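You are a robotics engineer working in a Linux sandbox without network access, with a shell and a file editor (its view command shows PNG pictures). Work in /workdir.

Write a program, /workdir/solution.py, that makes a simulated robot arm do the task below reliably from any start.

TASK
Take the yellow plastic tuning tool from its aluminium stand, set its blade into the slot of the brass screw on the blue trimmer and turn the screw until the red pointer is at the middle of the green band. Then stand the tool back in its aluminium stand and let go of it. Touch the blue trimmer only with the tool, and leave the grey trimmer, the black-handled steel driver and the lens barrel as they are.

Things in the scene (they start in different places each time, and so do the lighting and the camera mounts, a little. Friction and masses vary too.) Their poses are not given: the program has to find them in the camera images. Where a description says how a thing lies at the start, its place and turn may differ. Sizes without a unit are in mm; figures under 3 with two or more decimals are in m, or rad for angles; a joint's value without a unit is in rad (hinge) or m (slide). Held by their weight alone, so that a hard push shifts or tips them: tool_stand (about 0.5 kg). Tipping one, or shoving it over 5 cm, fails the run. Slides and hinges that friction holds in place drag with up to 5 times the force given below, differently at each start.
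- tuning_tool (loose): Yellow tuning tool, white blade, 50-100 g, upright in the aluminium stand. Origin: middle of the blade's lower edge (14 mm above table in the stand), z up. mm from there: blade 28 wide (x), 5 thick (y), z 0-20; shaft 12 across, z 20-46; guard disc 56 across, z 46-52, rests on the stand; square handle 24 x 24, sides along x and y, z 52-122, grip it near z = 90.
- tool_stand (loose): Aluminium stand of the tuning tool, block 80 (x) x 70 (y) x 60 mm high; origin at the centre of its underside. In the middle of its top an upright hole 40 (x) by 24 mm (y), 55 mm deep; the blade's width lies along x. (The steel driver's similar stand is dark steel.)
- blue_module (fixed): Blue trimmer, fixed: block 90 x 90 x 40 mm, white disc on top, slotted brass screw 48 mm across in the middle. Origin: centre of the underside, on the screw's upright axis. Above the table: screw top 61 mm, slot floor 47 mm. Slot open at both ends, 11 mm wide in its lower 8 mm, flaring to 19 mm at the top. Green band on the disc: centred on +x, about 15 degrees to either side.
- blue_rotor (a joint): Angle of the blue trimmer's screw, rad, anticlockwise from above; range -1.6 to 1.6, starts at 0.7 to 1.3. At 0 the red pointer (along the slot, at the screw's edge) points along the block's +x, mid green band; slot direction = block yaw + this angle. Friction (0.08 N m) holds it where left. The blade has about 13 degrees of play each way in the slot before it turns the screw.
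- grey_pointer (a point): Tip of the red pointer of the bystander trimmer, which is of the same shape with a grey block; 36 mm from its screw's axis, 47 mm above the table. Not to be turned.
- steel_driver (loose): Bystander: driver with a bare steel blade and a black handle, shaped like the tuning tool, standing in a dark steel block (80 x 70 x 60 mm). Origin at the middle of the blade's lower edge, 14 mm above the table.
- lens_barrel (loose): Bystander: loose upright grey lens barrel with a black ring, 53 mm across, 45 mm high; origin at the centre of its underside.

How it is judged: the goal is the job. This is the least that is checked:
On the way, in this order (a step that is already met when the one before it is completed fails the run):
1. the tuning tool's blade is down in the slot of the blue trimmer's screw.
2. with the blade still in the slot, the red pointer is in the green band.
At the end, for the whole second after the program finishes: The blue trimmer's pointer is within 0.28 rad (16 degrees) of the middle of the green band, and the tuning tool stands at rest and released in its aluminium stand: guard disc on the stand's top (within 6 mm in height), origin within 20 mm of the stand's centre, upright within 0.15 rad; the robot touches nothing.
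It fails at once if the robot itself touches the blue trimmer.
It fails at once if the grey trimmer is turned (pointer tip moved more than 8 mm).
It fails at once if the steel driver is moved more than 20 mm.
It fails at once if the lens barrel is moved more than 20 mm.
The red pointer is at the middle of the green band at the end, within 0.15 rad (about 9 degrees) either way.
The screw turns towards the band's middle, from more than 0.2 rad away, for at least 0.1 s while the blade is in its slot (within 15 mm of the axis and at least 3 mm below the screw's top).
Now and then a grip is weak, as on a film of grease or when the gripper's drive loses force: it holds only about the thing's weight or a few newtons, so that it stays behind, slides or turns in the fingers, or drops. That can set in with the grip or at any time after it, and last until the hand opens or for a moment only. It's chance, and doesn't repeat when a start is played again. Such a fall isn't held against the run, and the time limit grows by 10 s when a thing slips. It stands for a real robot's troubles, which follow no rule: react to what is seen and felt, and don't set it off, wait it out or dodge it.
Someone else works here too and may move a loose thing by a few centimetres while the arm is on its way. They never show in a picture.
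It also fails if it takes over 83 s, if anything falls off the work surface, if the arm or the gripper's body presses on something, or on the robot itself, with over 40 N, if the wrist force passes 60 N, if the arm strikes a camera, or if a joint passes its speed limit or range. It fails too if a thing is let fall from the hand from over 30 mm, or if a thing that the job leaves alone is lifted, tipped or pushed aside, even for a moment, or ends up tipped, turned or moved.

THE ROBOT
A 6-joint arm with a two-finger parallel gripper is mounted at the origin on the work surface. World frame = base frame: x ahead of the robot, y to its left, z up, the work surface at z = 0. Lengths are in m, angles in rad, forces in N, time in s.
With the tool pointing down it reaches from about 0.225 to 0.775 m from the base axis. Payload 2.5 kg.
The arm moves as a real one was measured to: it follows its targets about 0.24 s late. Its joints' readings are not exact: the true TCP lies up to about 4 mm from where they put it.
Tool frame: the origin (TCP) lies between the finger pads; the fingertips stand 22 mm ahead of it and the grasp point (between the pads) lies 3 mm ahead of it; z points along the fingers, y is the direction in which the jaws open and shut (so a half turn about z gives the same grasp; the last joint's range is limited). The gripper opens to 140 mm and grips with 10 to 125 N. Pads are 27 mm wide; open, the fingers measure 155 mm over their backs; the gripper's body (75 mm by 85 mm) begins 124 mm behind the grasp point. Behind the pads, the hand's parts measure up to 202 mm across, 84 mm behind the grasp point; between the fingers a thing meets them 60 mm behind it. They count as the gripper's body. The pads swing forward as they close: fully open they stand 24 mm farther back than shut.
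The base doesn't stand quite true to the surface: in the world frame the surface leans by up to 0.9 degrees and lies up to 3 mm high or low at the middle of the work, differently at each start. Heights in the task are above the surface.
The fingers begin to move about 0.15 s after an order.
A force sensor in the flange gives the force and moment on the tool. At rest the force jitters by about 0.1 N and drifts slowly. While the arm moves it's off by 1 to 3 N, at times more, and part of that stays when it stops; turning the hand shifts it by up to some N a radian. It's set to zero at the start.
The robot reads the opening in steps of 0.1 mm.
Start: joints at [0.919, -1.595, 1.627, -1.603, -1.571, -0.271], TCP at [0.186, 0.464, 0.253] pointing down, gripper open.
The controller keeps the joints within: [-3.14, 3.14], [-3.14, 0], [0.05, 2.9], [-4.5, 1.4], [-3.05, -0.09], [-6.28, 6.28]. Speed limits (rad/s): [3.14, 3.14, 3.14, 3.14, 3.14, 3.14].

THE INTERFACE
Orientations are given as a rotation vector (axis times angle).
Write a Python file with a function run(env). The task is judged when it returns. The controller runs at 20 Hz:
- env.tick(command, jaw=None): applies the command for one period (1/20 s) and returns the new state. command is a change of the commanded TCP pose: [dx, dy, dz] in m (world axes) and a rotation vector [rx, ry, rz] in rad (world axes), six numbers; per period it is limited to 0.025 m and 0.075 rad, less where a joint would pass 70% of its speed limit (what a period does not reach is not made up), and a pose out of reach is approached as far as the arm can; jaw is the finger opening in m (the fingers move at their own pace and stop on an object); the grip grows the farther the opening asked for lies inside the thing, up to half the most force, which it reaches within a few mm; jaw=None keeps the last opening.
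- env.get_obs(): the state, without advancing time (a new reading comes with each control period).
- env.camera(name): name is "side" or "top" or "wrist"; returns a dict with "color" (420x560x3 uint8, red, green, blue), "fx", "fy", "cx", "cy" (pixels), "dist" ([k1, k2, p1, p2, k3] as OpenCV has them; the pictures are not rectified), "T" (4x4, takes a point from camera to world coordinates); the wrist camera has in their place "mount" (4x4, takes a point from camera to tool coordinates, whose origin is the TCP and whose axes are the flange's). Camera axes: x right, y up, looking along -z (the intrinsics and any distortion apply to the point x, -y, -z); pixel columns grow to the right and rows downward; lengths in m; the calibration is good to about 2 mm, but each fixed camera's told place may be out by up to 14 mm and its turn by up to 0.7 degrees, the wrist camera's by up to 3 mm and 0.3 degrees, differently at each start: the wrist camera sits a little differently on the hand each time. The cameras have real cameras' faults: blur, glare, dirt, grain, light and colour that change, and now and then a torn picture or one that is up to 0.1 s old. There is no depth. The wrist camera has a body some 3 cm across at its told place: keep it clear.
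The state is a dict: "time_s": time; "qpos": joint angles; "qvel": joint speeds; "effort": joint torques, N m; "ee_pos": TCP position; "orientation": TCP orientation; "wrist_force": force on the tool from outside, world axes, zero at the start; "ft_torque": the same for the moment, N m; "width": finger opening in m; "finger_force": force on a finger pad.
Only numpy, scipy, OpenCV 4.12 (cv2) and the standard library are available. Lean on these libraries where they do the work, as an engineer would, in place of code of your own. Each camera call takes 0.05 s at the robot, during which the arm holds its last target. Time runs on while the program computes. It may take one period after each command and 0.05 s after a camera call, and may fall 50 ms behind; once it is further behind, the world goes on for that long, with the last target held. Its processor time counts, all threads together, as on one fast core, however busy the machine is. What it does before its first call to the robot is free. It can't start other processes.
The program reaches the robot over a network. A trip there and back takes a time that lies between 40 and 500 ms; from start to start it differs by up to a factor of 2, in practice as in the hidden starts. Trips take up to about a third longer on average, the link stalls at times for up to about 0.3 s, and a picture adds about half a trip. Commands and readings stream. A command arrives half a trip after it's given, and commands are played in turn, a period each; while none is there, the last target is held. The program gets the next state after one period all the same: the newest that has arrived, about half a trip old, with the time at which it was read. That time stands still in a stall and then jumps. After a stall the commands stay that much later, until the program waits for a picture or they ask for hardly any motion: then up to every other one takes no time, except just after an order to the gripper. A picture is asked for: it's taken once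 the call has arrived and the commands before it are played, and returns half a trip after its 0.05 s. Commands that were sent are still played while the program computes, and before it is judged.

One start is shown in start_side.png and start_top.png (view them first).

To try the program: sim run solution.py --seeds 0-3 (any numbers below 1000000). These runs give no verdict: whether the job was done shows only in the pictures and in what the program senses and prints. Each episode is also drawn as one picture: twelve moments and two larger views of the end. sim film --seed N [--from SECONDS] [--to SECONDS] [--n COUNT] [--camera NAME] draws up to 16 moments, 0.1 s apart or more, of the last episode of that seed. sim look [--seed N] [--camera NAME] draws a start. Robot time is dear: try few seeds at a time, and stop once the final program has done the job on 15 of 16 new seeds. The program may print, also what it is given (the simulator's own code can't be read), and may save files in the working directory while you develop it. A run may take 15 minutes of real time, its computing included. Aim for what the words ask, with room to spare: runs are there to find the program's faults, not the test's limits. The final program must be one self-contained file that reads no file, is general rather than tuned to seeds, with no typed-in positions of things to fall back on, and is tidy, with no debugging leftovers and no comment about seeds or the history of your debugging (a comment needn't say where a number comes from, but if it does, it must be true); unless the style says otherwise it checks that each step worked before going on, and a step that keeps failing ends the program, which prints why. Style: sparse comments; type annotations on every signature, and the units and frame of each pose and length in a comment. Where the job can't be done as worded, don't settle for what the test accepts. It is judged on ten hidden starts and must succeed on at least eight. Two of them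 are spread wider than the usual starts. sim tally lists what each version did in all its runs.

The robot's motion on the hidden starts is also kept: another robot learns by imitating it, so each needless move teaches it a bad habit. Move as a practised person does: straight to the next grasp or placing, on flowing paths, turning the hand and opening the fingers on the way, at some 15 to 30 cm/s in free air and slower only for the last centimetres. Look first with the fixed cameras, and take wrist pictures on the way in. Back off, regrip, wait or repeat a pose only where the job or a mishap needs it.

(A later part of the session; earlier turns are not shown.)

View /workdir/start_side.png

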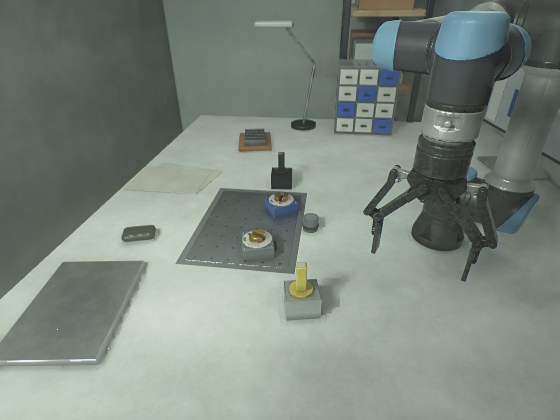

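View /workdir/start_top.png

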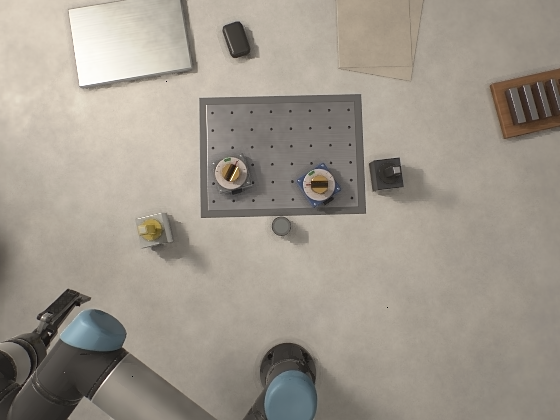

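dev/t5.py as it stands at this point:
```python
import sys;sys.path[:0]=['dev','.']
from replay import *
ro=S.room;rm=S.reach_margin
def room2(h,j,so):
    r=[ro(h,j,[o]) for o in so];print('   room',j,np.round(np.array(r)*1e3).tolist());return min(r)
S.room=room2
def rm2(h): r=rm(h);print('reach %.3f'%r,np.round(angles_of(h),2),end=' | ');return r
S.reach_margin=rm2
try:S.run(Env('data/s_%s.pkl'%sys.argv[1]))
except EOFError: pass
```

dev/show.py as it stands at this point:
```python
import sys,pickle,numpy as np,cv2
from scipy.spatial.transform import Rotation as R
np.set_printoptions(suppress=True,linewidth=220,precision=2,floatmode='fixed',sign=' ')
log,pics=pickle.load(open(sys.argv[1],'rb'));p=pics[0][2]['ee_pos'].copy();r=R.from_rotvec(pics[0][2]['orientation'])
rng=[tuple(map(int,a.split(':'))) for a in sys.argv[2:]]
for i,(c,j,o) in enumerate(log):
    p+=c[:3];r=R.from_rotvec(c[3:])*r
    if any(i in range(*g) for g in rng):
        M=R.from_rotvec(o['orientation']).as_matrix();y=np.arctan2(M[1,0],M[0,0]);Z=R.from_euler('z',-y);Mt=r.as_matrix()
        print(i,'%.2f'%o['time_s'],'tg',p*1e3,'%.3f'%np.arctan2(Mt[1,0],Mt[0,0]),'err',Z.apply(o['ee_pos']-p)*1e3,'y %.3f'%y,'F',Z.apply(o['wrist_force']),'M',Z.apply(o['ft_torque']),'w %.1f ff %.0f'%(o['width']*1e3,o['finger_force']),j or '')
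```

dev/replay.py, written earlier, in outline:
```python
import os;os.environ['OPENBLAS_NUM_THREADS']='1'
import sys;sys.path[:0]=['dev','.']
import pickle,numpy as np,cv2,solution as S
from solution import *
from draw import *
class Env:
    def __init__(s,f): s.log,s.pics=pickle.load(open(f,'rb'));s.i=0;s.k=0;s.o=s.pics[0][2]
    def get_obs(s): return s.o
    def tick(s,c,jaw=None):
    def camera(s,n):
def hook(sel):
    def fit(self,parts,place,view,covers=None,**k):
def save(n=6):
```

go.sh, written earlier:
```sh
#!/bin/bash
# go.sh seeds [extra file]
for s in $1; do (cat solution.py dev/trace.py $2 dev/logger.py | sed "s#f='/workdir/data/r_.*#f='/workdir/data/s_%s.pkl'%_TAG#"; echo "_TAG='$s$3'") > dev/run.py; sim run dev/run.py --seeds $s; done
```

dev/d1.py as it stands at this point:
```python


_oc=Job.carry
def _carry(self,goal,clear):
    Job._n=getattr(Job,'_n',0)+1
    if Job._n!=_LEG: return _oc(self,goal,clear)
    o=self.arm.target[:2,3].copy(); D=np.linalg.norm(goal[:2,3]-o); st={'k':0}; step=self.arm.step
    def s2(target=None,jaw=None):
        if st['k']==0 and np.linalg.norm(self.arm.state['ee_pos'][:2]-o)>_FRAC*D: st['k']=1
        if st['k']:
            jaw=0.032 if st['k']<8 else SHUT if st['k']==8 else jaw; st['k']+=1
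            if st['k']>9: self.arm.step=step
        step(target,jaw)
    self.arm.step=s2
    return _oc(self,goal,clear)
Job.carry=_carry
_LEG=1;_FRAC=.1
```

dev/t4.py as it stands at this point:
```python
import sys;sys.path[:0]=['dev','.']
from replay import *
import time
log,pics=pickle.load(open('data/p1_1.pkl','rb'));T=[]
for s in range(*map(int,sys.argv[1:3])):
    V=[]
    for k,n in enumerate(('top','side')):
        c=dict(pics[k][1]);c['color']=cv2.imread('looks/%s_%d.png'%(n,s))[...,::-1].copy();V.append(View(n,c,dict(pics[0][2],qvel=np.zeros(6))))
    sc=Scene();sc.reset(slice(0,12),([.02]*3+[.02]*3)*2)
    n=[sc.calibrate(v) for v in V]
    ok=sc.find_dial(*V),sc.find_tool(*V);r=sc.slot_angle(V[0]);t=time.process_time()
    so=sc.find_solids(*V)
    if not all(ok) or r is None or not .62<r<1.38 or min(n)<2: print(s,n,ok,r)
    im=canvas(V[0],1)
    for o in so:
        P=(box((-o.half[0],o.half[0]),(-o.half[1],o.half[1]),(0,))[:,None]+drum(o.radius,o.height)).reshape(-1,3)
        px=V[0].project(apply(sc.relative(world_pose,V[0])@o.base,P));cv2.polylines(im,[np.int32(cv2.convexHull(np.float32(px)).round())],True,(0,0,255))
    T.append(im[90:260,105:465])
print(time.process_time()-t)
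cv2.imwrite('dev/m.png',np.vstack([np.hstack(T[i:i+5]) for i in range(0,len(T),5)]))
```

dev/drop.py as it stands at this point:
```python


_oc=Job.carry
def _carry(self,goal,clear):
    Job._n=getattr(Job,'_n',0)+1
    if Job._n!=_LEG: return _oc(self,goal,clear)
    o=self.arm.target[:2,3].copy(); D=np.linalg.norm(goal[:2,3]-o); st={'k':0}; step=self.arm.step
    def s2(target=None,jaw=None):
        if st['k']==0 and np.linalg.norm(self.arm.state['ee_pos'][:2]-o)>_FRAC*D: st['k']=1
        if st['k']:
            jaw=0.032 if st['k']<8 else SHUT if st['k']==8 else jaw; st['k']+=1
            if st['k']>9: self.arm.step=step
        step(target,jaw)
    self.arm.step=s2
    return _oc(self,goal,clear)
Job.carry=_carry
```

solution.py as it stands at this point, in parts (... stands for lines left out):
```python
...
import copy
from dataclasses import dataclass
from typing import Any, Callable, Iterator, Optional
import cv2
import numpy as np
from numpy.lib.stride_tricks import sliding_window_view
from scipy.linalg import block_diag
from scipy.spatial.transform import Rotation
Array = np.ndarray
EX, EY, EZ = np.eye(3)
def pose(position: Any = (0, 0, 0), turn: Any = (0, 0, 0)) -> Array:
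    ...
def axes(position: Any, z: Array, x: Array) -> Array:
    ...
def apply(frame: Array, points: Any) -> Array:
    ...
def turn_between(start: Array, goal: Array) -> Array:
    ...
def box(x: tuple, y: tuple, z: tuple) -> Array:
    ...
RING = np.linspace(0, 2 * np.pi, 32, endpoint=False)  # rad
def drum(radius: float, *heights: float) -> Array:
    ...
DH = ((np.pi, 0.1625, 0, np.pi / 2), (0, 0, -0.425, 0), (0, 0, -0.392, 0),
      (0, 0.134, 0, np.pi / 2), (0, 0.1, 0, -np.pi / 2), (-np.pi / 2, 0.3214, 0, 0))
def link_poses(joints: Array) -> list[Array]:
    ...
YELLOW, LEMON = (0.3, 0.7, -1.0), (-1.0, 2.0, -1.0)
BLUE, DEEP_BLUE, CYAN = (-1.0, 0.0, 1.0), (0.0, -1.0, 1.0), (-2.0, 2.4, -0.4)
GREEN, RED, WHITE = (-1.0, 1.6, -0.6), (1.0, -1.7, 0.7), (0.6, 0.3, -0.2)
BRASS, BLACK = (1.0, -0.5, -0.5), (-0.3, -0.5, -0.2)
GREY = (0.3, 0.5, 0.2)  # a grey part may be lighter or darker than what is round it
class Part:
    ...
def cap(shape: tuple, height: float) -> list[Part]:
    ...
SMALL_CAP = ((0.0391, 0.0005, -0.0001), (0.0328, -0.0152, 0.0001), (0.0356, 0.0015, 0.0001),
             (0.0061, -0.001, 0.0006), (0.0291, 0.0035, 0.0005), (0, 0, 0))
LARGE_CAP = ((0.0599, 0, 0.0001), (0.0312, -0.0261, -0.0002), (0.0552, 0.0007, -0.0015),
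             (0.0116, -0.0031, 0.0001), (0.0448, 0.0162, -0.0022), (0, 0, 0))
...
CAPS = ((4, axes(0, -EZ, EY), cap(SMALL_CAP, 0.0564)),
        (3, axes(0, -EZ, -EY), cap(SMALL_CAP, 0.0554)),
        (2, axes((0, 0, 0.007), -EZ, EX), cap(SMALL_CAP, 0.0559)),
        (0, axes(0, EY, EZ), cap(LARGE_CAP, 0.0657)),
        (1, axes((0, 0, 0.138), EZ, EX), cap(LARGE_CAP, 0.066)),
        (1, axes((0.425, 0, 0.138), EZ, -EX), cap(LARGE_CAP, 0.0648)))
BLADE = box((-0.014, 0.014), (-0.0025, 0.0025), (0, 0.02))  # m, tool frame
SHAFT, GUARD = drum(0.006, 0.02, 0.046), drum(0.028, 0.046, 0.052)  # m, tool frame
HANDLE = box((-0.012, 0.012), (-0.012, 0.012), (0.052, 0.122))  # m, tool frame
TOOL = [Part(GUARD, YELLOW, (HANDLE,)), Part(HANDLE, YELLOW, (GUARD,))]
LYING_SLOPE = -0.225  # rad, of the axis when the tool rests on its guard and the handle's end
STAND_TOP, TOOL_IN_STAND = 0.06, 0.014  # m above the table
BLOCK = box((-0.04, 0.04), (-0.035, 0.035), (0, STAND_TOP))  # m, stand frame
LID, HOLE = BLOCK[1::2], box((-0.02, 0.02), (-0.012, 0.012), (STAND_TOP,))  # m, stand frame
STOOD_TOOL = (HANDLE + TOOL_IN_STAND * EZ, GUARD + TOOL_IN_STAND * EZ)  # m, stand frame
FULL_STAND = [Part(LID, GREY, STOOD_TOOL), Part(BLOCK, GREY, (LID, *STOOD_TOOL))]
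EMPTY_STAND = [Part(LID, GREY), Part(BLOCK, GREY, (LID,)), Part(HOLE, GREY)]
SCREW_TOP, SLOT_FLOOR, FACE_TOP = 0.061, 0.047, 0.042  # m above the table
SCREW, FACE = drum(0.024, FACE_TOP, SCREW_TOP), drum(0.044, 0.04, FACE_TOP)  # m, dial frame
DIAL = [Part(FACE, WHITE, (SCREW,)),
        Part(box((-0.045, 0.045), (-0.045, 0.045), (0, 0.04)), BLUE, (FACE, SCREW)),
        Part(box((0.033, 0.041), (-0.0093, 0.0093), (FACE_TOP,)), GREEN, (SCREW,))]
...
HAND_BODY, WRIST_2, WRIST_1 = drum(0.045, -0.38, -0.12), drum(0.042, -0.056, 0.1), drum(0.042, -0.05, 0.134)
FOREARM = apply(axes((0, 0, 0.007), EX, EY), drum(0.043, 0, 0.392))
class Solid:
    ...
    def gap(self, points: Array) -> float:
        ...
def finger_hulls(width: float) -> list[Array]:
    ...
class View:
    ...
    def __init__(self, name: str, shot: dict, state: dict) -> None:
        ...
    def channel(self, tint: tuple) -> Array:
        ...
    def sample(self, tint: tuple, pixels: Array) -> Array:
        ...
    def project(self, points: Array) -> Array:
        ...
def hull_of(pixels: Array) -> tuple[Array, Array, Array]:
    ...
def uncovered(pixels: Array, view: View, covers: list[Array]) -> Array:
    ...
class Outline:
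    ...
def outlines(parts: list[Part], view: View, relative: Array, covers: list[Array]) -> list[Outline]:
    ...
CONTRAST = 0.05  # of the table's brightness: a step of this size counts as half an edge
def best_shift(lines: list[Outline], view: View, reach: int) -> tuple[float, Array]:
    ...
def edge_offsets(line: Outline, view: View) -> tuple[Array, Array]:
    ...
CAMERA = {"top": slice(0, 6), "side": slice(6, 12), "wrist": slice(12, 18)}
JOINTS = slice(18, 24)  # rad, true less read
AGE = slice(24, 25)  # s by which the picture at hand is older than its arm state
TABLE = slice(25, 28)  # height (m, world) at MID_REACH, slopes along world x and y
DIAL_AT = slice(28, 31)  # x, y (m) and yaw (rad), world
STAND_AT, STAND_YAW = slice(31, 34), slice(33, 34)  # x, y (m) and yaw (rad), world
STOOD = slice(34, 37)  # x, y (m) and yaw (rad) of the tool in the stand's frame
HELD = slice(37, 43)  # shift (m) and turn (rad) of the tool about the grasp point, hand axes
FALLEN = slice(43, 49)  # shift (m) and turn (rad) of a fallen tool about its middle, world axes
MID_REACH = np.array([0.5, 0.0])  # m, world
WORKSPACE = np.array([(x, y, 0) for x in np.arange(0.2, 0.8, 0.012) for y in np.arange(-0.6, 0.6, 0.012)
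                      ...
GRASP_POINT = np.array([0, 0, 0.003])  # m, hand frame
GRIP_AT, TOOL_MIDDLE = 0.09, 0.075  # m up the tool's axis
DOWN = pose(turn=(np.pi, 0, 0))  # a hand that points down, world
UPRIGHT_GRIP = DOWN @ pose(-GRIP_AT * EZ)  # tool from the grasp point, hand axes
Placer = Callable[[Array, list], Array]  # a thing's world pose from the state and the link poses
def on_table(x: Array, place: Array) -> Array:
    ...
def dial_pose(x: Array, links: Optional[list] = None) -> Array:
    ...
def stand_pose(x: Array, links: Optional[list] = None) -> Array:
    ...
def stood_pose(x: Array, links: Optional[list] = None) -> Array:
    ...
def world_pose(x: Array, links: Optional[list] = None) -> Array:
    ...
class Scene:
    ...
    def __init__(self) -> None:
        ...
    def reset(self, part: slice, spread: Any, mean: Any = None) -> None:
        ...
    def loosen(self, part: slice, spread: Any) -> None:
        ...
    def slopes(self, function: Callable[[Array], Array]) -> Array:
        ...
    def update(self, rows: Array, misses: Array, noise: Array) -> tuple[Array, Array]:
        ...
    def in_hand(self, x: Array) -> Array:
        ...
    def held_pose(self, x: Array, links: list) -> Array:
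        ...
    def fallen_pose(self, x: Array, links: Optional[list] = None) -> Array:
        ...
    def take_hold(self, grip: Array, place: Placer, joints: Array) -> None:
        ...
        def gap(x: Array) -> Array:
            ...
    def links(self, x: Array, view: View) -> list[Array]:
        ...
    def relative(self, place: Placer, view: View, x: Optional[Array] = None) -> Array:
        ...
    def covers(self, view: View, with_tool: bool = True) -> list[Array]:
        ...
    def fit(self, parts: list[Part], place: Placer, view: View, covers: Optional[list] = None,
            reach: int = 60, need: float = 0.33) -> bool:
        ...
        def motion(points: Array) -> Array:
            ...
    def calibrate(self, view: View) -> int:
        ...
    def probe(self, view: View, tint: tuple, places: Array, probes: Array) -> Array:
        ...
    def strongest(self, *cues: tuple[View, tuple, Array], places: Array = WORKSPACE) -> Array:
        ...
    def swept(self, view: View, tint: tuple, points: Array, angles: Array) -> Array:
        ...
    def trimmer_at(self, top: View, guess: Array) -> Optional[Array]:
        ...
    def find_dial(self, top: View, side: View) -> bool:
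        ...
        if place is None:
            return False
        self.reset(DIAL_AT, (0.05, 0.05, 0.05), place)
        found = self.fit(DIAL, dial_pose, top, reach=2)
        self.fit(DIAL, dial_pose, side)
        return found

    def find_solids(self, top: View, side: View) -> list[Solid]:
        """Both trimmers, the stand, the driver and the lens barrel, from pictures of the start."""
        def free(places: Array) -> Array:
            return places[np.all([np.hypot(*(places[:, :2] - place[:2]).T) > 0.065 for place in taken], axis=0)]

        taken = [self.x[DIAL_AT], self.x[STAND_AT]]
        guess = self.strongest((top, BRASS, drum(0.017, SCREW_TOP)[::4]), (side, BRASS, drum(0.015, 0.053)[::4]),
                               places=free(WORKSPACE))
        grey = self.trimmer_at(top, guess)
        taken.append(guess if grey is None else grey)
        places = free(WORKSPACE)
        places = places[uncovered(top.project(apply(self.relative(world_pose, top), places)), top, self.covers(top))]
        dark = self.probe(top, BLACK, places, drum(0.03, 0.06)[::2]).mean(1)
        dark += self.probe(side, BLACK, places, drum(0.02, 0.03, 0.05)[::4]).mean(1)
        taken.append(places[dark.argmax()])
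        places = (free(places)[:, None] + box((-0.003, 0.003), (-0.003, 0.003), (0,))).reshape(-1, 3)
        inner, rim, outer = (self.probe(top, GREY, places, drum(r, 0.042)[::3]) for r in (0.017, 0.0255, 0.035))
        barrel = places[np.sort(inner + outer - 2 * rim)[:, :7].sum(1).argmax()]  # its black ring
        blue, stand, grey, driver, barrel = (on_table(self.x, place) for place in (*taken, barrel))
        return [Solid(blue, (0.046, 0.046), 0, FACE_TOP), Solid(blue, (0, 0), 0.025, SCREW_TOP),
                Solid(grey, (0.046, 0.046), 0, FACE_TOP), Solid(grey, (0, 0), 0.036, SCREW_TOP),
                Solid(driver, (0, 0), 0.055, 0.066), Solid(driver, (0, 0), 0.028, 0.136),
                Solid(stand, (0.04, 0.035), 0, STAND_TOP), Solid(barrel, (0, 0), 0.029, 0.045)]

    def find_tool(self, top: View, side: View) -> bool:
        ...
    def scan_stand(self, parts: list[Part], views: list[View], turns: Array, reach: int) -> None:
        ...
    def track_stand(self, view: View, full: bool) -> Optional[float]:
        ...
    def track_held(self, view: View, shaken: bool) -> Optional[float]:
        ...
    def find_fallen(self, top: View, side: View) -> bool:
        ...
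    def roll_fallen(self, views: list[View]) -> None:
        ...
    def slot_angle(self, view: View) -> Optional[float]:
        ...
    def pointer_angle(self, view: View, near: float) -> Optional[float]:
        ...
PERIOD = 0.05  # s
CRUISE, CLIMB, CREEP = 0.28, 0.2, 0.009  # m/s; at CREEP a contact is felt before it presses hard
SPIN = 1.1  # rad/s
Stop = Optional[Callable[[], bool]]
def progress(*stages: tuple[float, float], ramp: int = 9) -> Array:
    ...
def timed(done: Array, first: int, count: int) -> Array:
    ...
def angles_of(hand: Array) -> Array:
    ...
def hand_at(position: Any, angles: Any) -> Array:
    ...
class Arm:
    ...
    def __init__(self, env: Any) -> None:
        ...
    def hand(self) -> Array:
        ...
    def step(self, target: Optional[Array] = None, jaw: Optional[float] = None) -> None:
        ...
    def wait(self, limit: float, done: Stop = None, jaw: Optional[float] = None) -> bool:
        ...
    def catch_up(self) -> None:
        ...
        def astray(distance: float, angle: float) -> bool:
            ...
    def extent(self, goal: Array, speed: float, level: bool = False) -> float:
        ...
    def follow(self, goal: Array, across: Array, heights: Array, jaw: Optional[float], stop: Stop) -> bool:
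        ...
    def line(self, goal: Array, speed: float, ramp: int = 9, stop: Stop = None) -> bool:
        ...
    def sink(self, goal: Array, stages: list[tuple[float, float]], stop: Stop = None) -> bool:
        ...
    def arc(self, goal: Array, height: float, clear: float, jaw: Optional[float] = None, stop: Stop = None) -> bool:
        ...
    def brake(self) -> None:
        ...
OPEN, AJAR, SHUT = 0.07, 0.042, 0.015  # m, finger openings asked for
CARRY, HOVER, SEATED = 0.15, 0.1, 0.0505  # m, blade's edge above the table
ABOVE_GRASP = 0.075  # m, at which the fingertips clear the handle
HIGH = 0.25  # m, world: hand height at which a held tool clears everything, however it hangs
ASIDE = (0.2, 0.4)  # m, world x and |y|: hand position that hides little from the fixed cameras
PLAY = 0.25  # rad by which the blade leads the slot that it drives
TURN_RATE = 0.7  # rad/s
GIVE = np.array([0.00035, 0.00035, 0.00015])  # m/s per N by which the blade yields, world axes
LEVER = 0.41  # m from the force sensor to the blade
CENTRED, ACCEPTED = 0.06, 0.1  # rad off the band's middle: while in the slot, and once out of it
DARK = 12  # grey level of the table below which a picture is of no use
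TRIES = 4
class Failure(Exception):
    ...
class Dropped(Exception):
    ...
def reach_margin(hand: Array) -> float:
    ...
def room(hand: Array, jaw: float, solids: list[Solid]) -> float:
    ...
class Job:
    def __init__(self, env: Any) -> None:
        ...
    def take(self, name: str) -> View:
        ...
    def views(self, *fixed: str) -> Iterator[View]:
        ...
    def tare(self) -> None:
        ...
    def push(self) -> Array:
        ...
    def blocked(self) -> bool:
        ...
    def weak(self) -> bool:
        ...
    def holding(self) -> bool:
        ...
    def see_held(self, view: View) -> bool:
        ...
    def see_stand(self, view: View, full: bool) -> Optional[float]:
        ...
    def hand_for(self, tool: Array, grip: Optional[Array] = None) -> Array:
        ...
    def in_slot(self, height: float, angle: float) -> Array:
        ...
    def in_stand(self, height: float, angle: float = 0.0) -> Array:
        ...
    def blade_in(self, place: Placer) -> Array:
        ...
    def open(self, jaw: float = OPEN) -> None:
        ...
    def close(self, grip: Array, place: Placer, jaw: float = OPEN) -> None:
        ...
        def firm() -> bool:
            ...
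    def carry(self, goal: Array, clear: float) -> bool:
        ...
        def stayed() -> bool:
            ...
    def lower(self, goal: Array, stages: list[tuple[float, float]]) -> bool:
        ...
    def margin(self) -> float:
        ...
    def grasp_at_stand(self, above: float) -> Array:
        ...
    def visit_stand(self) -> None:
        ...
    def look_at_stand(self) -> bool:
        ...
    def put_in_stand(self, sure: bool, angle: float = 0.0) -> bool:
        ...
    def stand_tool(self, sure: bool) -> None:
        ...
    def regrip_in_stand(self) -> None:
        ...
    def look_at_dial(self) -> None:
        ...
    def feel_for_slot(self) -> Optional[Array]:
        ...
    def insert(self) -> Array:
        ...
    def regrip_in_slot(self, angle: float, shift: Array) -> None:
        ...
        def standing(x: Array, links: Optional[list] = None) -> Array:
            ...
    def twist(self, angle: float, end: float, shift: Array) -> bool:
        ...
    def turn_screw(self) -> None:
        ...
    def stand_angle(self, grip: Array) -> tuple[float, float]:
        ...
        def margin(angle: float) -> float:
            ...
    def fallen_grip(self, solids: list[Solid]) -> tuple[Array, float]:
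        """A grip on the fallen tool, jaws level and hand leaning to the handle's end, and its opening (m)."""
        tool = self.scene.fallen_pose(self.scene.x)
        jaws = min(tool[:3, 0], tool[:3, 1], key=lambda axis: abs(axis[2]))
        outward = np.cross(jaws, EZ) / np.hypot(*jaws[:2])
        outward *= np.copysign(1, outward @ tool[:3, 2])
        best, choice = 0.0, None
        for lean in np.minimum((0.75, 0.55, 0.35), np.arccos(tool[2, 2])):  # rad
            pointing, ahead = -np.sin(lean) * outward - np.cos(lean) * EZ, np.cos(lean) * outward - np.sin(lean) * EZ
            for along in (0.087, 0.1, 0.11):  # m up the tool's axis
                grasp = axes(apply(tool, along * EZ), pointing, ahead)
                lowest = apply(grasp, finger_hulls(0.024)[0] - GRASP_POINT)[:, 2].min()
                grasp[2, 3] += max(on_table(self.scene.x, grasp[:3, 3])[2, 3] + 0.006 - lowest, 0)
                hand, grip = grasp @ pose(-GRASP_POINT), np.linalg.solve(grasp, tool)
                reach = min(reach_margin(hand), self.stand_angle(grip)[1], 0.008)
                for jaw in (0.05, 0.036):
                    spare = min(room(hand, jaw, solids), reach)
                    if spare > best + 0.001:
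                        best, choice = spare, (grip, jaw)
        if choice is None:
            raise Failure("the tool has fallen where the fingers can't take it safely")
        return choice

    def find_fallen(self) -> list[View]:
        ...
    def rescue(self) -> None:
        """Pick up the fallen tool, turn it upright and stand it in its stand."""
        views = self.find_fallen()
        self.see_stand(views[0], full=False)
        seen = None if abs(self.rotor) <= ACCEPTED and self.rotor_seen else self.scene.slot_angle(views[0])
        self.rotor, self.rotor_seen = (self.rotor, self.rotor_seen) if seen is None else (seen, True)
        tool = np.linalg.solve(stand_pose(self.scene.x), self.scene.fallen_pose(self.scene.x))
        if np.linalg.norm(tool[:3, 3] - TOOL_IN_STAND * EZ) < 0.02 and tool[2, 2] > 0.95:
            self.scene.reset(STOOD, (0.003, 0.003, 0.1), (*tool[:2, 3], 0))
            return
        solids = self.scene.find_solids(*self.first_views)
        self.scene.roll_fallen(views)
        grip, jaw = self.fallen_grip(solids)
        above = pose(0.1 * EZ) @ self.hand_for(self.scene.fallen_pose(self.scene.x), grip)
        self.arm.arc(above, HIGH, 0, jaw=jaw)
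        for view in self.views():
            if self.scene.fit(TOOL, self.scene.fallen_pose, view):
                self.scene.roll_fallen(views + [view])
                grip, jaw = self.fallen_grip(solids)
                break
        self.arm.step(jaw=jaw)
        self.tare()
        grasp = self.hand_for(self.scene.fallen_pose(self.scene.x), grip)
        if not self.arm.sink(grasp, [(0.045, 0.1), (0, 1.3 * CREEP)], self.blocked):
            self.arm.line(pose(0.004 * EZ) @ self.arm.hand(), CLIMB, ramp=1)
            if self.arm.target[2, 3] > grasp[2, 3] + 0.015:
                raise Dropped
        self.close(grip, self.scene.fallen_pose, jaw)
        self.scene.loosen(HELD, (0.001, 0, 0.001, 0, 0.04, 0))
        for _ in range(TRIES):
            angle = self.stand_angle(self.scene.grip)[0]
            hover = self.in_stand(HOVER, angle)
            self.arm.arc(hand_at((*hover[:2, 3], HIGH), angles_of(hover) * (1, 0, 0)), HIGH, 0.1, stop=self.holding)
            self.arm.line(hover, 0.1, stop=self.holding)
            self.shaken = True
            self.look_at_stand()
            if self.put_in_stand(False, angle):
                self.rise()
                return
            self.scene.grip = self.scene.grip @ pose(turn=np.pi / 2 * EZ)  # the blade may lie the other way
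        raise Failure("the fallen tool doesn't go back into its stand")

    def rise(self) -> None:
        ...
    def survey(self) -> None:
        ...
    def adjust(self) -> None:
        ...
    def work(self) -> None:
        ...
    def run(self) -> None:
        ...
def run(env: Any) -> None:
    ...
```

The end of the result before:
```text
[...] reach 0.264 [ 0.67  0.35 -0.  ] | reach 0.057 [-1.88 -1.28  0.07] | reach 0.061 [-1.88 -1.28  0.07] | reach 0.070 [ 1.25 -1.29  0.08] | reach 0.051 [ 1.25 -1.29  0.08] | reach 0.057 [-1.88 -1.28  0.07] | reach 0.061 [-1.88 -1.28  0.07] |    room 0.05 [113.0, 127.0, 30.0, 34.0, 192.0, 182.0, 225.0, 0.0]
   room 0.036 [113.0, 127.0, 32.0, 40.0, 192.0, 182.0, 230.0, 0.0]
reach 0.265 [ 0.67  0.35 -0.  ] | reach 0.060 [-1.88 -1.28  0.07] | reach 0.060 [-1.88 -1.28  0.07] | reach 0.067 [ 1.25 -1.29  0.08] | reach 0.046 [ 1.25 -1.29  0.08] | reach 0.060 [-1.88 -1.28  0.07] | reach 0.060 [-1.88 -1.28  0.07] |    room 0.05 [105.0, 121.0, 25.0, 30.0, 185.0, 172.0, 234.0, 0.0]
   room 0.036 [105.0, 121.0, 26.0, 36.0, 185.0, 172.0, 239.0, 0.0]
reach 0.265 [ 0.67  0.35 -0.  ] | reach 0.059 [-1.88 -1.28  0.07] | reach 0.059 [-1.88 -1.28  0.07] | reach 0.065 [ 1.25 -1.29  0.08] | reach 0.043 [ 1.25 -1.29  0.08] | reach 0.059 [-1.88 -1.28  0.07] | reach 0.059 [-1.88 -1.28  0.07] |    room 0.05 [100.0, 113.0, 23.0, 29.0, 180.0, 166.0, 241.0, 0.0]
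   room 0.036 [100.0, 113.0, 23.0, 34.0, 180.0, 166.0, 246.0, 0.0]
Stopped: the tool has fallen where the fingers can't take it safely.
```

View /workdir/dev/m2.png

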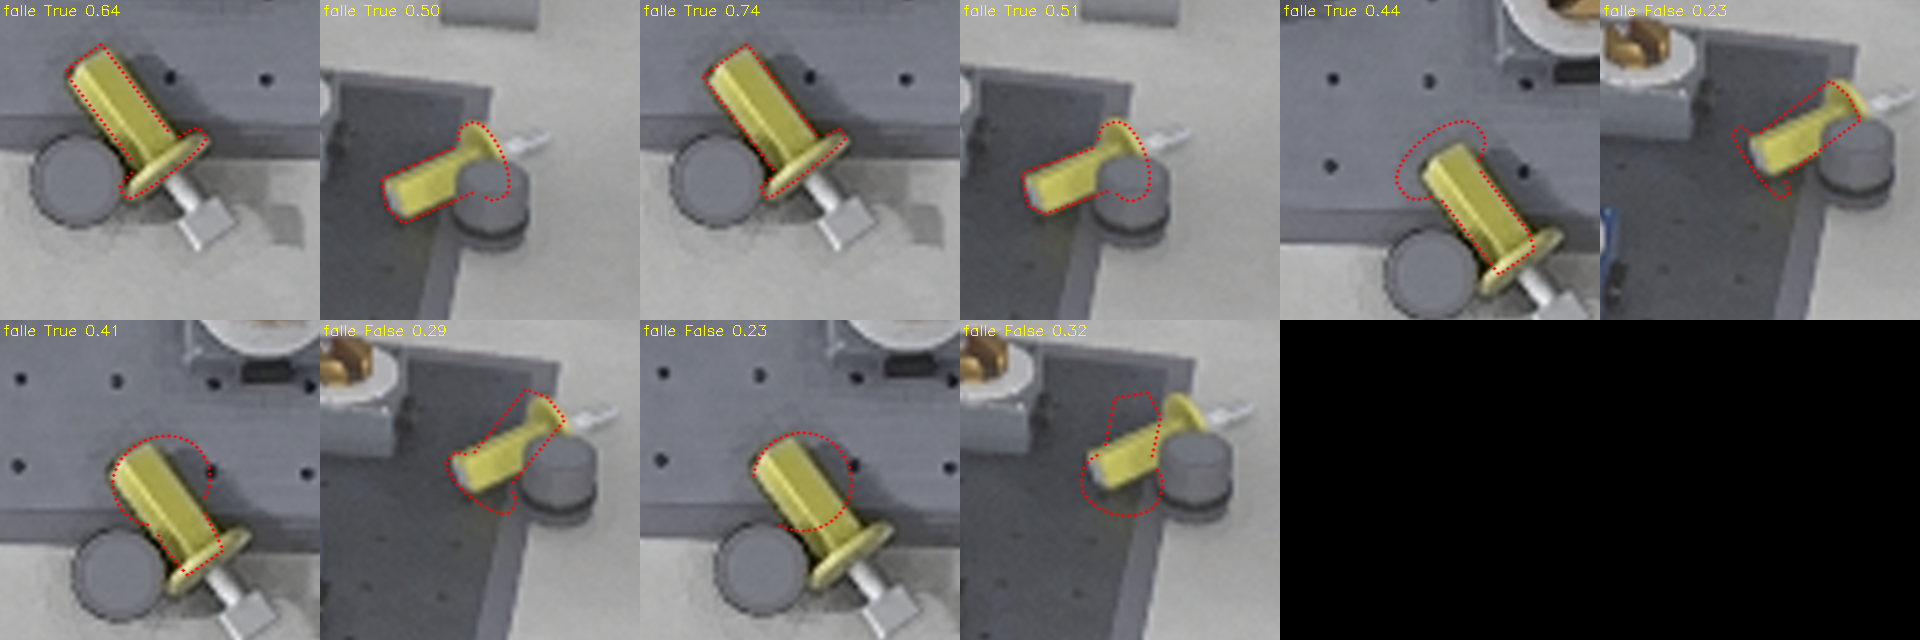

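```bash
cd /workdir; python3 - <<'E'
s=open('solution.py').read()
def rep(a,b):
    global s
    assert s.count(a)>=1,a
    s=s.replace(a,b)
rep('''    def find_solids(self, top: View, side: View) -> list[Solid]:
        """Both trimmers, the stand, the driver and the lens barrel, from pictures of the start."""''','''    def find_solids(self, first: list[View], top: View, side: View) -> list[Solid]:
        """The trimmers, by the first top and side pictures, and the stand, the driver and the barrel."""''')
rep('''        guess = self.strongest((top, BRASS, drum(0.017, SCREW_TOP)[::4]), (side, BRASS, drum(0.015, 0.053)[::4]),
                               places=free(WORKSPACE))
        grey = self.trimmer_at(top, guess)''','''        guess = self.strongest((first[0], BRASS, drum(0.017, SCREW_TOP)[::4]),
                               (first[1], BRASS, drum(0.015, 0.053)[::4]), places=free(WORKSPACE))
        grey = self.trimmer_at(first[0], guess)''')
rep("find_solids(*self.first_views)","find_solids(self.first_views, *views)")
rep('''        jaws = min(tool[:3, 0], tool[:3, 1], key=lambda axis: abs(axis[2]))
        outward = np.cross(jaws, EZ) / np.hypot(*jaws[:2])
        outward *= np.copysign(1, outward @ tool[:3, 2])
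''','''        across, axis = (tool[:3, 0], tool[:3, 1]), tool[:3, 2]
        jaws = np.cross(EZ, axis) if axis[2] < 0.9 else min(across, key=lambda side: abs(side[2])) * (1, 1, 0)
        outward = np.cross(jaws, EZ) / np.linalg.norm(jaws)
        outward *= np.copysign(1, outward @ axis)
        roll = np.arctan2(jaws @ across[1], jaws @ across[0])  # the pads will square the handle up
        tool = tool @ pose(turn=((roll + np.pi / 4) % (np.pi / 2) - np.pi / 4) * EZ)
''')
rep("(0.087, 0.1, 0.11):","(0.087, 0.1, 0.112):")
open('solution.py','w').write(s)
E
sed -i 's/so=sc.find_solids(\*V)/so=sc.find_solids(V,*V)/' dev/t4.py
python3 dev/t5.py 10d | grep -o "room.*\|Stop.*" | tail -8
sed -i "s/self.arm.state\['ee_pos'\]\[:2\]-o/self.arm.target[:2,3]-o/" dev/drop.py; (cat dev/drop.py; echo "_LEG=1;_FRAC=.1") > dev/d1.py; dev/go.sh "29" dev/d1.py d
```

```text
room 0.036 [75.0, 86.0, 18.0, 33.0, 143.0, 135.0, 251.0, 0.0]
room 0.05 [113.0, 127.0, 30.0, 35.0, 191.0, 181.0, 226.0, 0.0]
room 0.036 [113.0, 127.0, 32.0, 40.0, 191.0, 181.0, 231.0, 0.0]
room 0.05 [105.0, 121.0, 25.0, 31.0, 184.0, 172.0, 235.0, 0.0]
room 0.036 [105.0, 121.0, 25.0, 36.0, 184.0, 172.0, 239.0, 0.0]
room 0.05 [99.0, 111.0, 23.0, 29.0, 178.0, 163.0, 243.0, 0.0]
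room 0.036 [99.0, 111.0, 23.0, 35.0, 178.0, 163.0, 248.0, 0.0]
Stopped: the tool has fallen where the fingers can't take it safely.
seed 29: ran (55.73 s, 1.18 s of it while the program computed)
  peaks (forces smoothed over 0.04 s; joint_speed as a share of its limit): {'wrist_N': 15.57, 'joint_speed': 0.61}
  printed:
      [survey] t=0.6 i=0 rotor=0.860  [508.7, -399.7, 3.0] [461.4, 138.3, -1.8]
         stand wrist lvl 131 0.0 q 0.41 [507.8, -400.6, 387.3]
      [visit_stand] t=5.3 i=82 rotor=0.860  [507.8, -400.6, 1.3] [461.2, 138.0, -2.0]
      [close] t=6.9 i=113 rotor=0.860 
    The tool isn't in the fingers or where it was expected.
      [find_fallen] t=11.8 i=197 rotor=0.860  [457.6, -271.6, 26.8] axis [-0.33  0.94  0.04] x [ 0.14  0.09 -0.99]
         stand top lvl 154 0.0 q 0.70 [508.0, -401.2, 386.6]
      grip [[-0.0, -0.71, 0.704, -0.061], [-1.0, 0.0, -0.0, 0.0], [0.0, -0.704, -0.71, 0.062]] 0.05
      grip [[-0.0, -0.682, 0.732, -0.061], [-1.0, -0.0, -0.0, 0.0], [0.0, -0.732, -0.682, 0.062]] 0.05
      [close] t=21.9 i=373 rotor=0.860 
         held wrist 10.8 [-6.1, -0.0, -6.8, -0.0, -22.9, -5.9]
    The tool has slipped 11 mm in the fingers.
         stand wrist lvl 140 None q 0.35 [507.8, -400.8, 385.8]
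         held side 2.7 [-5.0, -0.1, -3.5, 0.1, -83.7, -4.9]
         stand side lvl 165 0.0 q 0.61 [507.9, -400.6, 385.3]
      [look_at_stand] t=27.8 i=478 rotor=0.860 False [507.9, -400.6, 4.0] [462.1, 137.6, -0.3]
      [put_in_stand] t=32.0 i=561 rotor=0.860 True
         stand wrist lvl 131 0.0 q 0.38 [507.7, -400.4, 385.8]
      [visit_stand] t=36.1 i=636 rotor=0.860  [507.7, -400.4, 4.1] [462.1, 137.7, -0.3]
      [close] t=37.7 i=667 rotor=0.860 
         held wrist 0.0 [-0.3, 0.1, 0.5, -0.6, -10.6, -0.7]
      [look_at_dial] t=41.1 i=729 rotor=0.878  [507.1, -400.1, 4.6] [462.3, 138.7, -0.3]
      [feel_for_slot] t=43.1 i=770 rotor=0.878 [0.0, 0.0, 0.0]
      [twist] t=45.5 i=817 rotor=0.878 True [0.4, 0.0, 0.0] [ 1.1 -0.1 -1.1]
      [twist] t=46.8 i=836 rotor=0.148 True [0.6, 0.1, 0.0] [ 0.7  0.6 -1.1]
      [turn_screw] t=47.4 i=841 rotor=-0.010 
         held wrist 0.0 [-0.8, 0.2, -0.1, -0.9, -13.6, -2.2]
         stand wrist lvl 136 0.0 q 0.39 [507.1, -400.1, 383.6]
      [look_at_stand] t=50.7 i=900 rotor=-0.010 True [507.1, -400.1, 4.6] [462.2, 138.6, -0.3]
      [put_in_stand] t=52.6 i=937 rotor=-0.010 True
         stand wrist lvl 132 0.0 q 0.39 [507.1, -400.1, 384.2]
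      [visit_stand] t=54.3 i=964 rotor=-0.010  [507.1, -400.1, 4.6] [462.2, 138.6, -0.2]
    Done: pointer seen -0.01 rad off the band's middle, tool back in its stand.
    /workdir/data/s_29d.pkl
seed 29 drawn, picture: /workdir/pics/film_15_29.png
1 run
```

View /workdir/pics/film_15_29.png

```bash
cd /workdir; python3 dev/show.py data/s_29d.pkl 765:841:3 | cut -c1-200; python3 - <<'E'
import sys;sys.path[:0]=['dev','.']
from replay import *
hook(lambda sc,parts,place,view,k: place.__name__ in('fallen_pose','held_pose') or (place.__name__=='dial_pose' and view.name=='wrist') or (place.__name__=='stand_pose' and view.name=='wrist' and 'reach' in k))
try:S.run(Env('data/s_29d.pkl'))
except EOFError: pass
save()
E
```

View /workdir/dev/m.png

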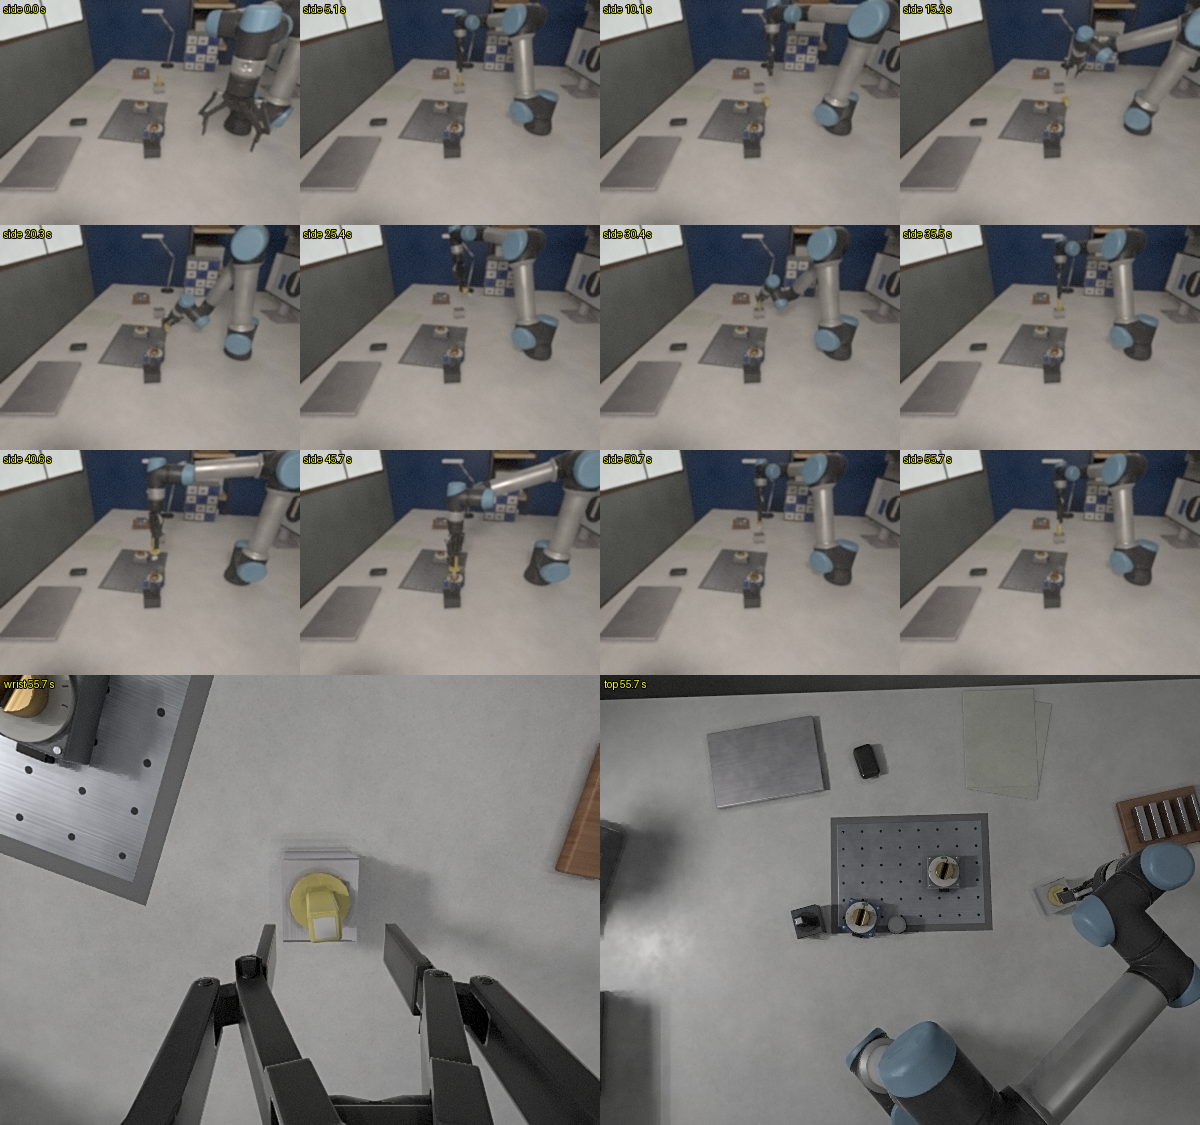

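```text
765 42.95 tg [ 461.97  140.09  141.05] 0.592 err [-0.02  0.06  3.70] y 0.592 F [-0.80 -2.12  0.77] M [ 0.04 -0.05 -0.05] w 23.7 ff 61 
768 43.09 tg [ 461.97  140.09  140.53] 0.592 err [-0.06  0.01  2.95] y 0.592 F [-0.38 -2.84  0.37] M [ 0.04 -0.01 -0.04] w 23.7 ff 61 
771 43.24 tg [ 462.04  140.08  140.53] 0.588 err [-0.09  0.08  1.67] y 0.592 F [-0.69 -2.26 -0.47] M [ 0.04 -0.02 -0.04] w 23.7 ff 61 
774 43.38 tg [ 462.06  140.07  140.53] 0.546 err [-0.09  0.10  0.70] y 0.592 F [-0.57 -2.18 -0.43] M [ 0.03 -0.02 -0.03] w 23.7 ff 61 
777 43.54 tg [ 462.10  140.04  140.53] 0.455 err [-0.12  0.11  0.16] y 0.591 F [-1.08 -2.12 -0.61] M [ 0.02 -0.01 -0.04] w 23.7 ff 61 
780 43.69 tg [ 462.14  140.00  140.53] 0.352 err [-0.09  0.17  0.02] y 0.574 F [-0.43 -2.31 -0.42] M [ 0.04 -0.02 -0.03] w 23.7 ff 61 
783 43.84 tg [ 462.17  139.96  140.53] 0.250 err [-0.09  0.18 -0.04] y 0.522 F [-0.49 -3.04 -0.69] M [ 0.05 -0.01 -0.04] w 23.7 ff 61 
786 43.98 tg [ 462.20  139.91  140.53] 0.147 err [-0.09  0.18 -0.05] y 0.444 F [-0.50 -2.85 -0.33] M [ 0.05 -0.02 -0.04] w 23.7 ff 61 
789 44.15 tg [ 462.22  139.86  140.53] 0.045 err [-0.07  0.16 -0.04] y 0.338 F [ 0.14 -2.84 -0.03] M [ 0.05 -0.01 -0.06] w 23.7 ff 61 
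792 44.30 tg [ 462.24  139.81  140.53] -0.058 err [-0.07  0.15 -0.06] y 0.237 F [-0.01 -3.72 -0.47] M [-0.05  0.04  0.11] w 23.7 ff 63 
795 44.45 tg [ 462.26  139.75  140.53] -0.160 err [-0.08  0.18 -0.04] y 0.135 F [ 1.05 -3.92 -0.84] M [ 0.09 -0.17  0.32] w 23.8 ff 66 
798 44.60 tg [ 462.29  139.70  140.53] -0.263 err [-0.06  0.20 -0.06] y 0.033 F [ 1.43 -4.47 -0.92] M [ 0.14 -0.28  0.30] w 23.8 ff 66 
801 44.75 tg [ 462.33  139.66  140.53] -0.366 err [-0.06  0.19 -0.01] y -0.070 F [ 1.49 -4.47 -1.37] M [ 0.19 -0.35  0.32] w 23.8 ff 66 
804 44.88 tg [ 462.38  139.62  140.53] -0.465 err [-0.08  0.17 -0.01] y -0.161 F [ 2.03 -4.62 -0.99] M [ 0.25 -0.41  0.31] w 23.8 ff 66 
807 45.02 tg [ 462.44  139.61  140.53] -0.525 err [-0.11  0.12 -0.03] y -0.258 F [ 2.28 -4.35 -1.19] M [ 0.27 -0.44  0.31] w 23.8 ff 66 
810 45.20 tg [ 462.51  139.61  140.53] -0.537 err [-0.12  0.04 -0.04] y -0.376 F [ 2.65 -4.27 -1.45] M [ 0.30 -0.47  0.30] w 23.8 ff 66 
813 45.34 tg [ 462.58  139.62  140.53] -0.537 err [-0.08 -0.03 -0.03] y -0.457 F [ 3.14 -4.56 -2.14] M [ 0.29 -0.46  0.30] w 23.8 ff 66 
816 45.49 tg [ 462.64  139.61  140.53] -0.537 err [-0.12 -0.03  0.01] y -0.507 F [ 2.98 -4.63 -1.58] M [ 0.24 -0.40  0.30] w 23.8 ff 66 
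819 45.98 tg [ 462.65  139.32  140.65] -0.547 err [-0.15  0.22 -0.15] y -0.536 F [ 2.69 -5.83 -0.78] M [ 0.07 -0.21  0.27] w 23.8 ff 66 
822 46.11 tg [ 462.66  139.27  140.65] -0.599 err [-0.17  0.25 -0.15] y -0.536 F [ 2.71 -5.61 -0.80] M [ 0.08 -0.19  0.26] w 23.8 ff 66 
825 46.27 tg [ 462.68  139.23  140.65] -0.664 err [-0.21  0.16 -0.16] y -0.541 F [ 2.69 -5.43 -1.58] M [ 0.32 -0.16  0.28] w 23.8 ff 66 
828 46.42 tg [ 462.71  139.24  140.65] -0.685 err [-0.21  0.10 -0.15] y -0.567 F [ 2.20 -4.36 -2.30] M [ 0.42 -0.11  0.28] w 23.8 ff 66 
831 46.56 tg [ 462.75  139.27  140.65] -0.686 err [-0.17 -0.00 -0.13] y -0.612 F [ 2.63 -4.44 -1.88] M [ 0.47 -0.07  0.27] w 23.8 ff 66 
834 46.73 tg [ 462.79  139.31  140.65] -0.686 err [-0.17 -0.05 -0.13] y -0.658 F [ 2.49 -5.10 -1.68] M [ 0.44 -0.06  0.26] w 23.8 ff 66 
837 47.21 tg [ 462.78  139.31  140.65] -0.644 err [-0.10 -0.01 -0.12] y -0.685 F [ 2.22 -5.44 -1.31] M [ 0.21  0.02  0.27] w 23.8 ff 66 
840 47.36 tg [ 462.74  139.28  140.64] -0.560 err [-0.08  0.04 -0.14] y -0.685 F [ 2.28 -5.42 -1.49] M [ 0.17  0.01  0.26] w 23.8 ff 66 
The tool isn't in the fingers or where it was expected.
The tool has slipped 11 mm in the fingers.
Done: pointer seen -0.01 rad off the band's middle, tool back in its stand.
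```

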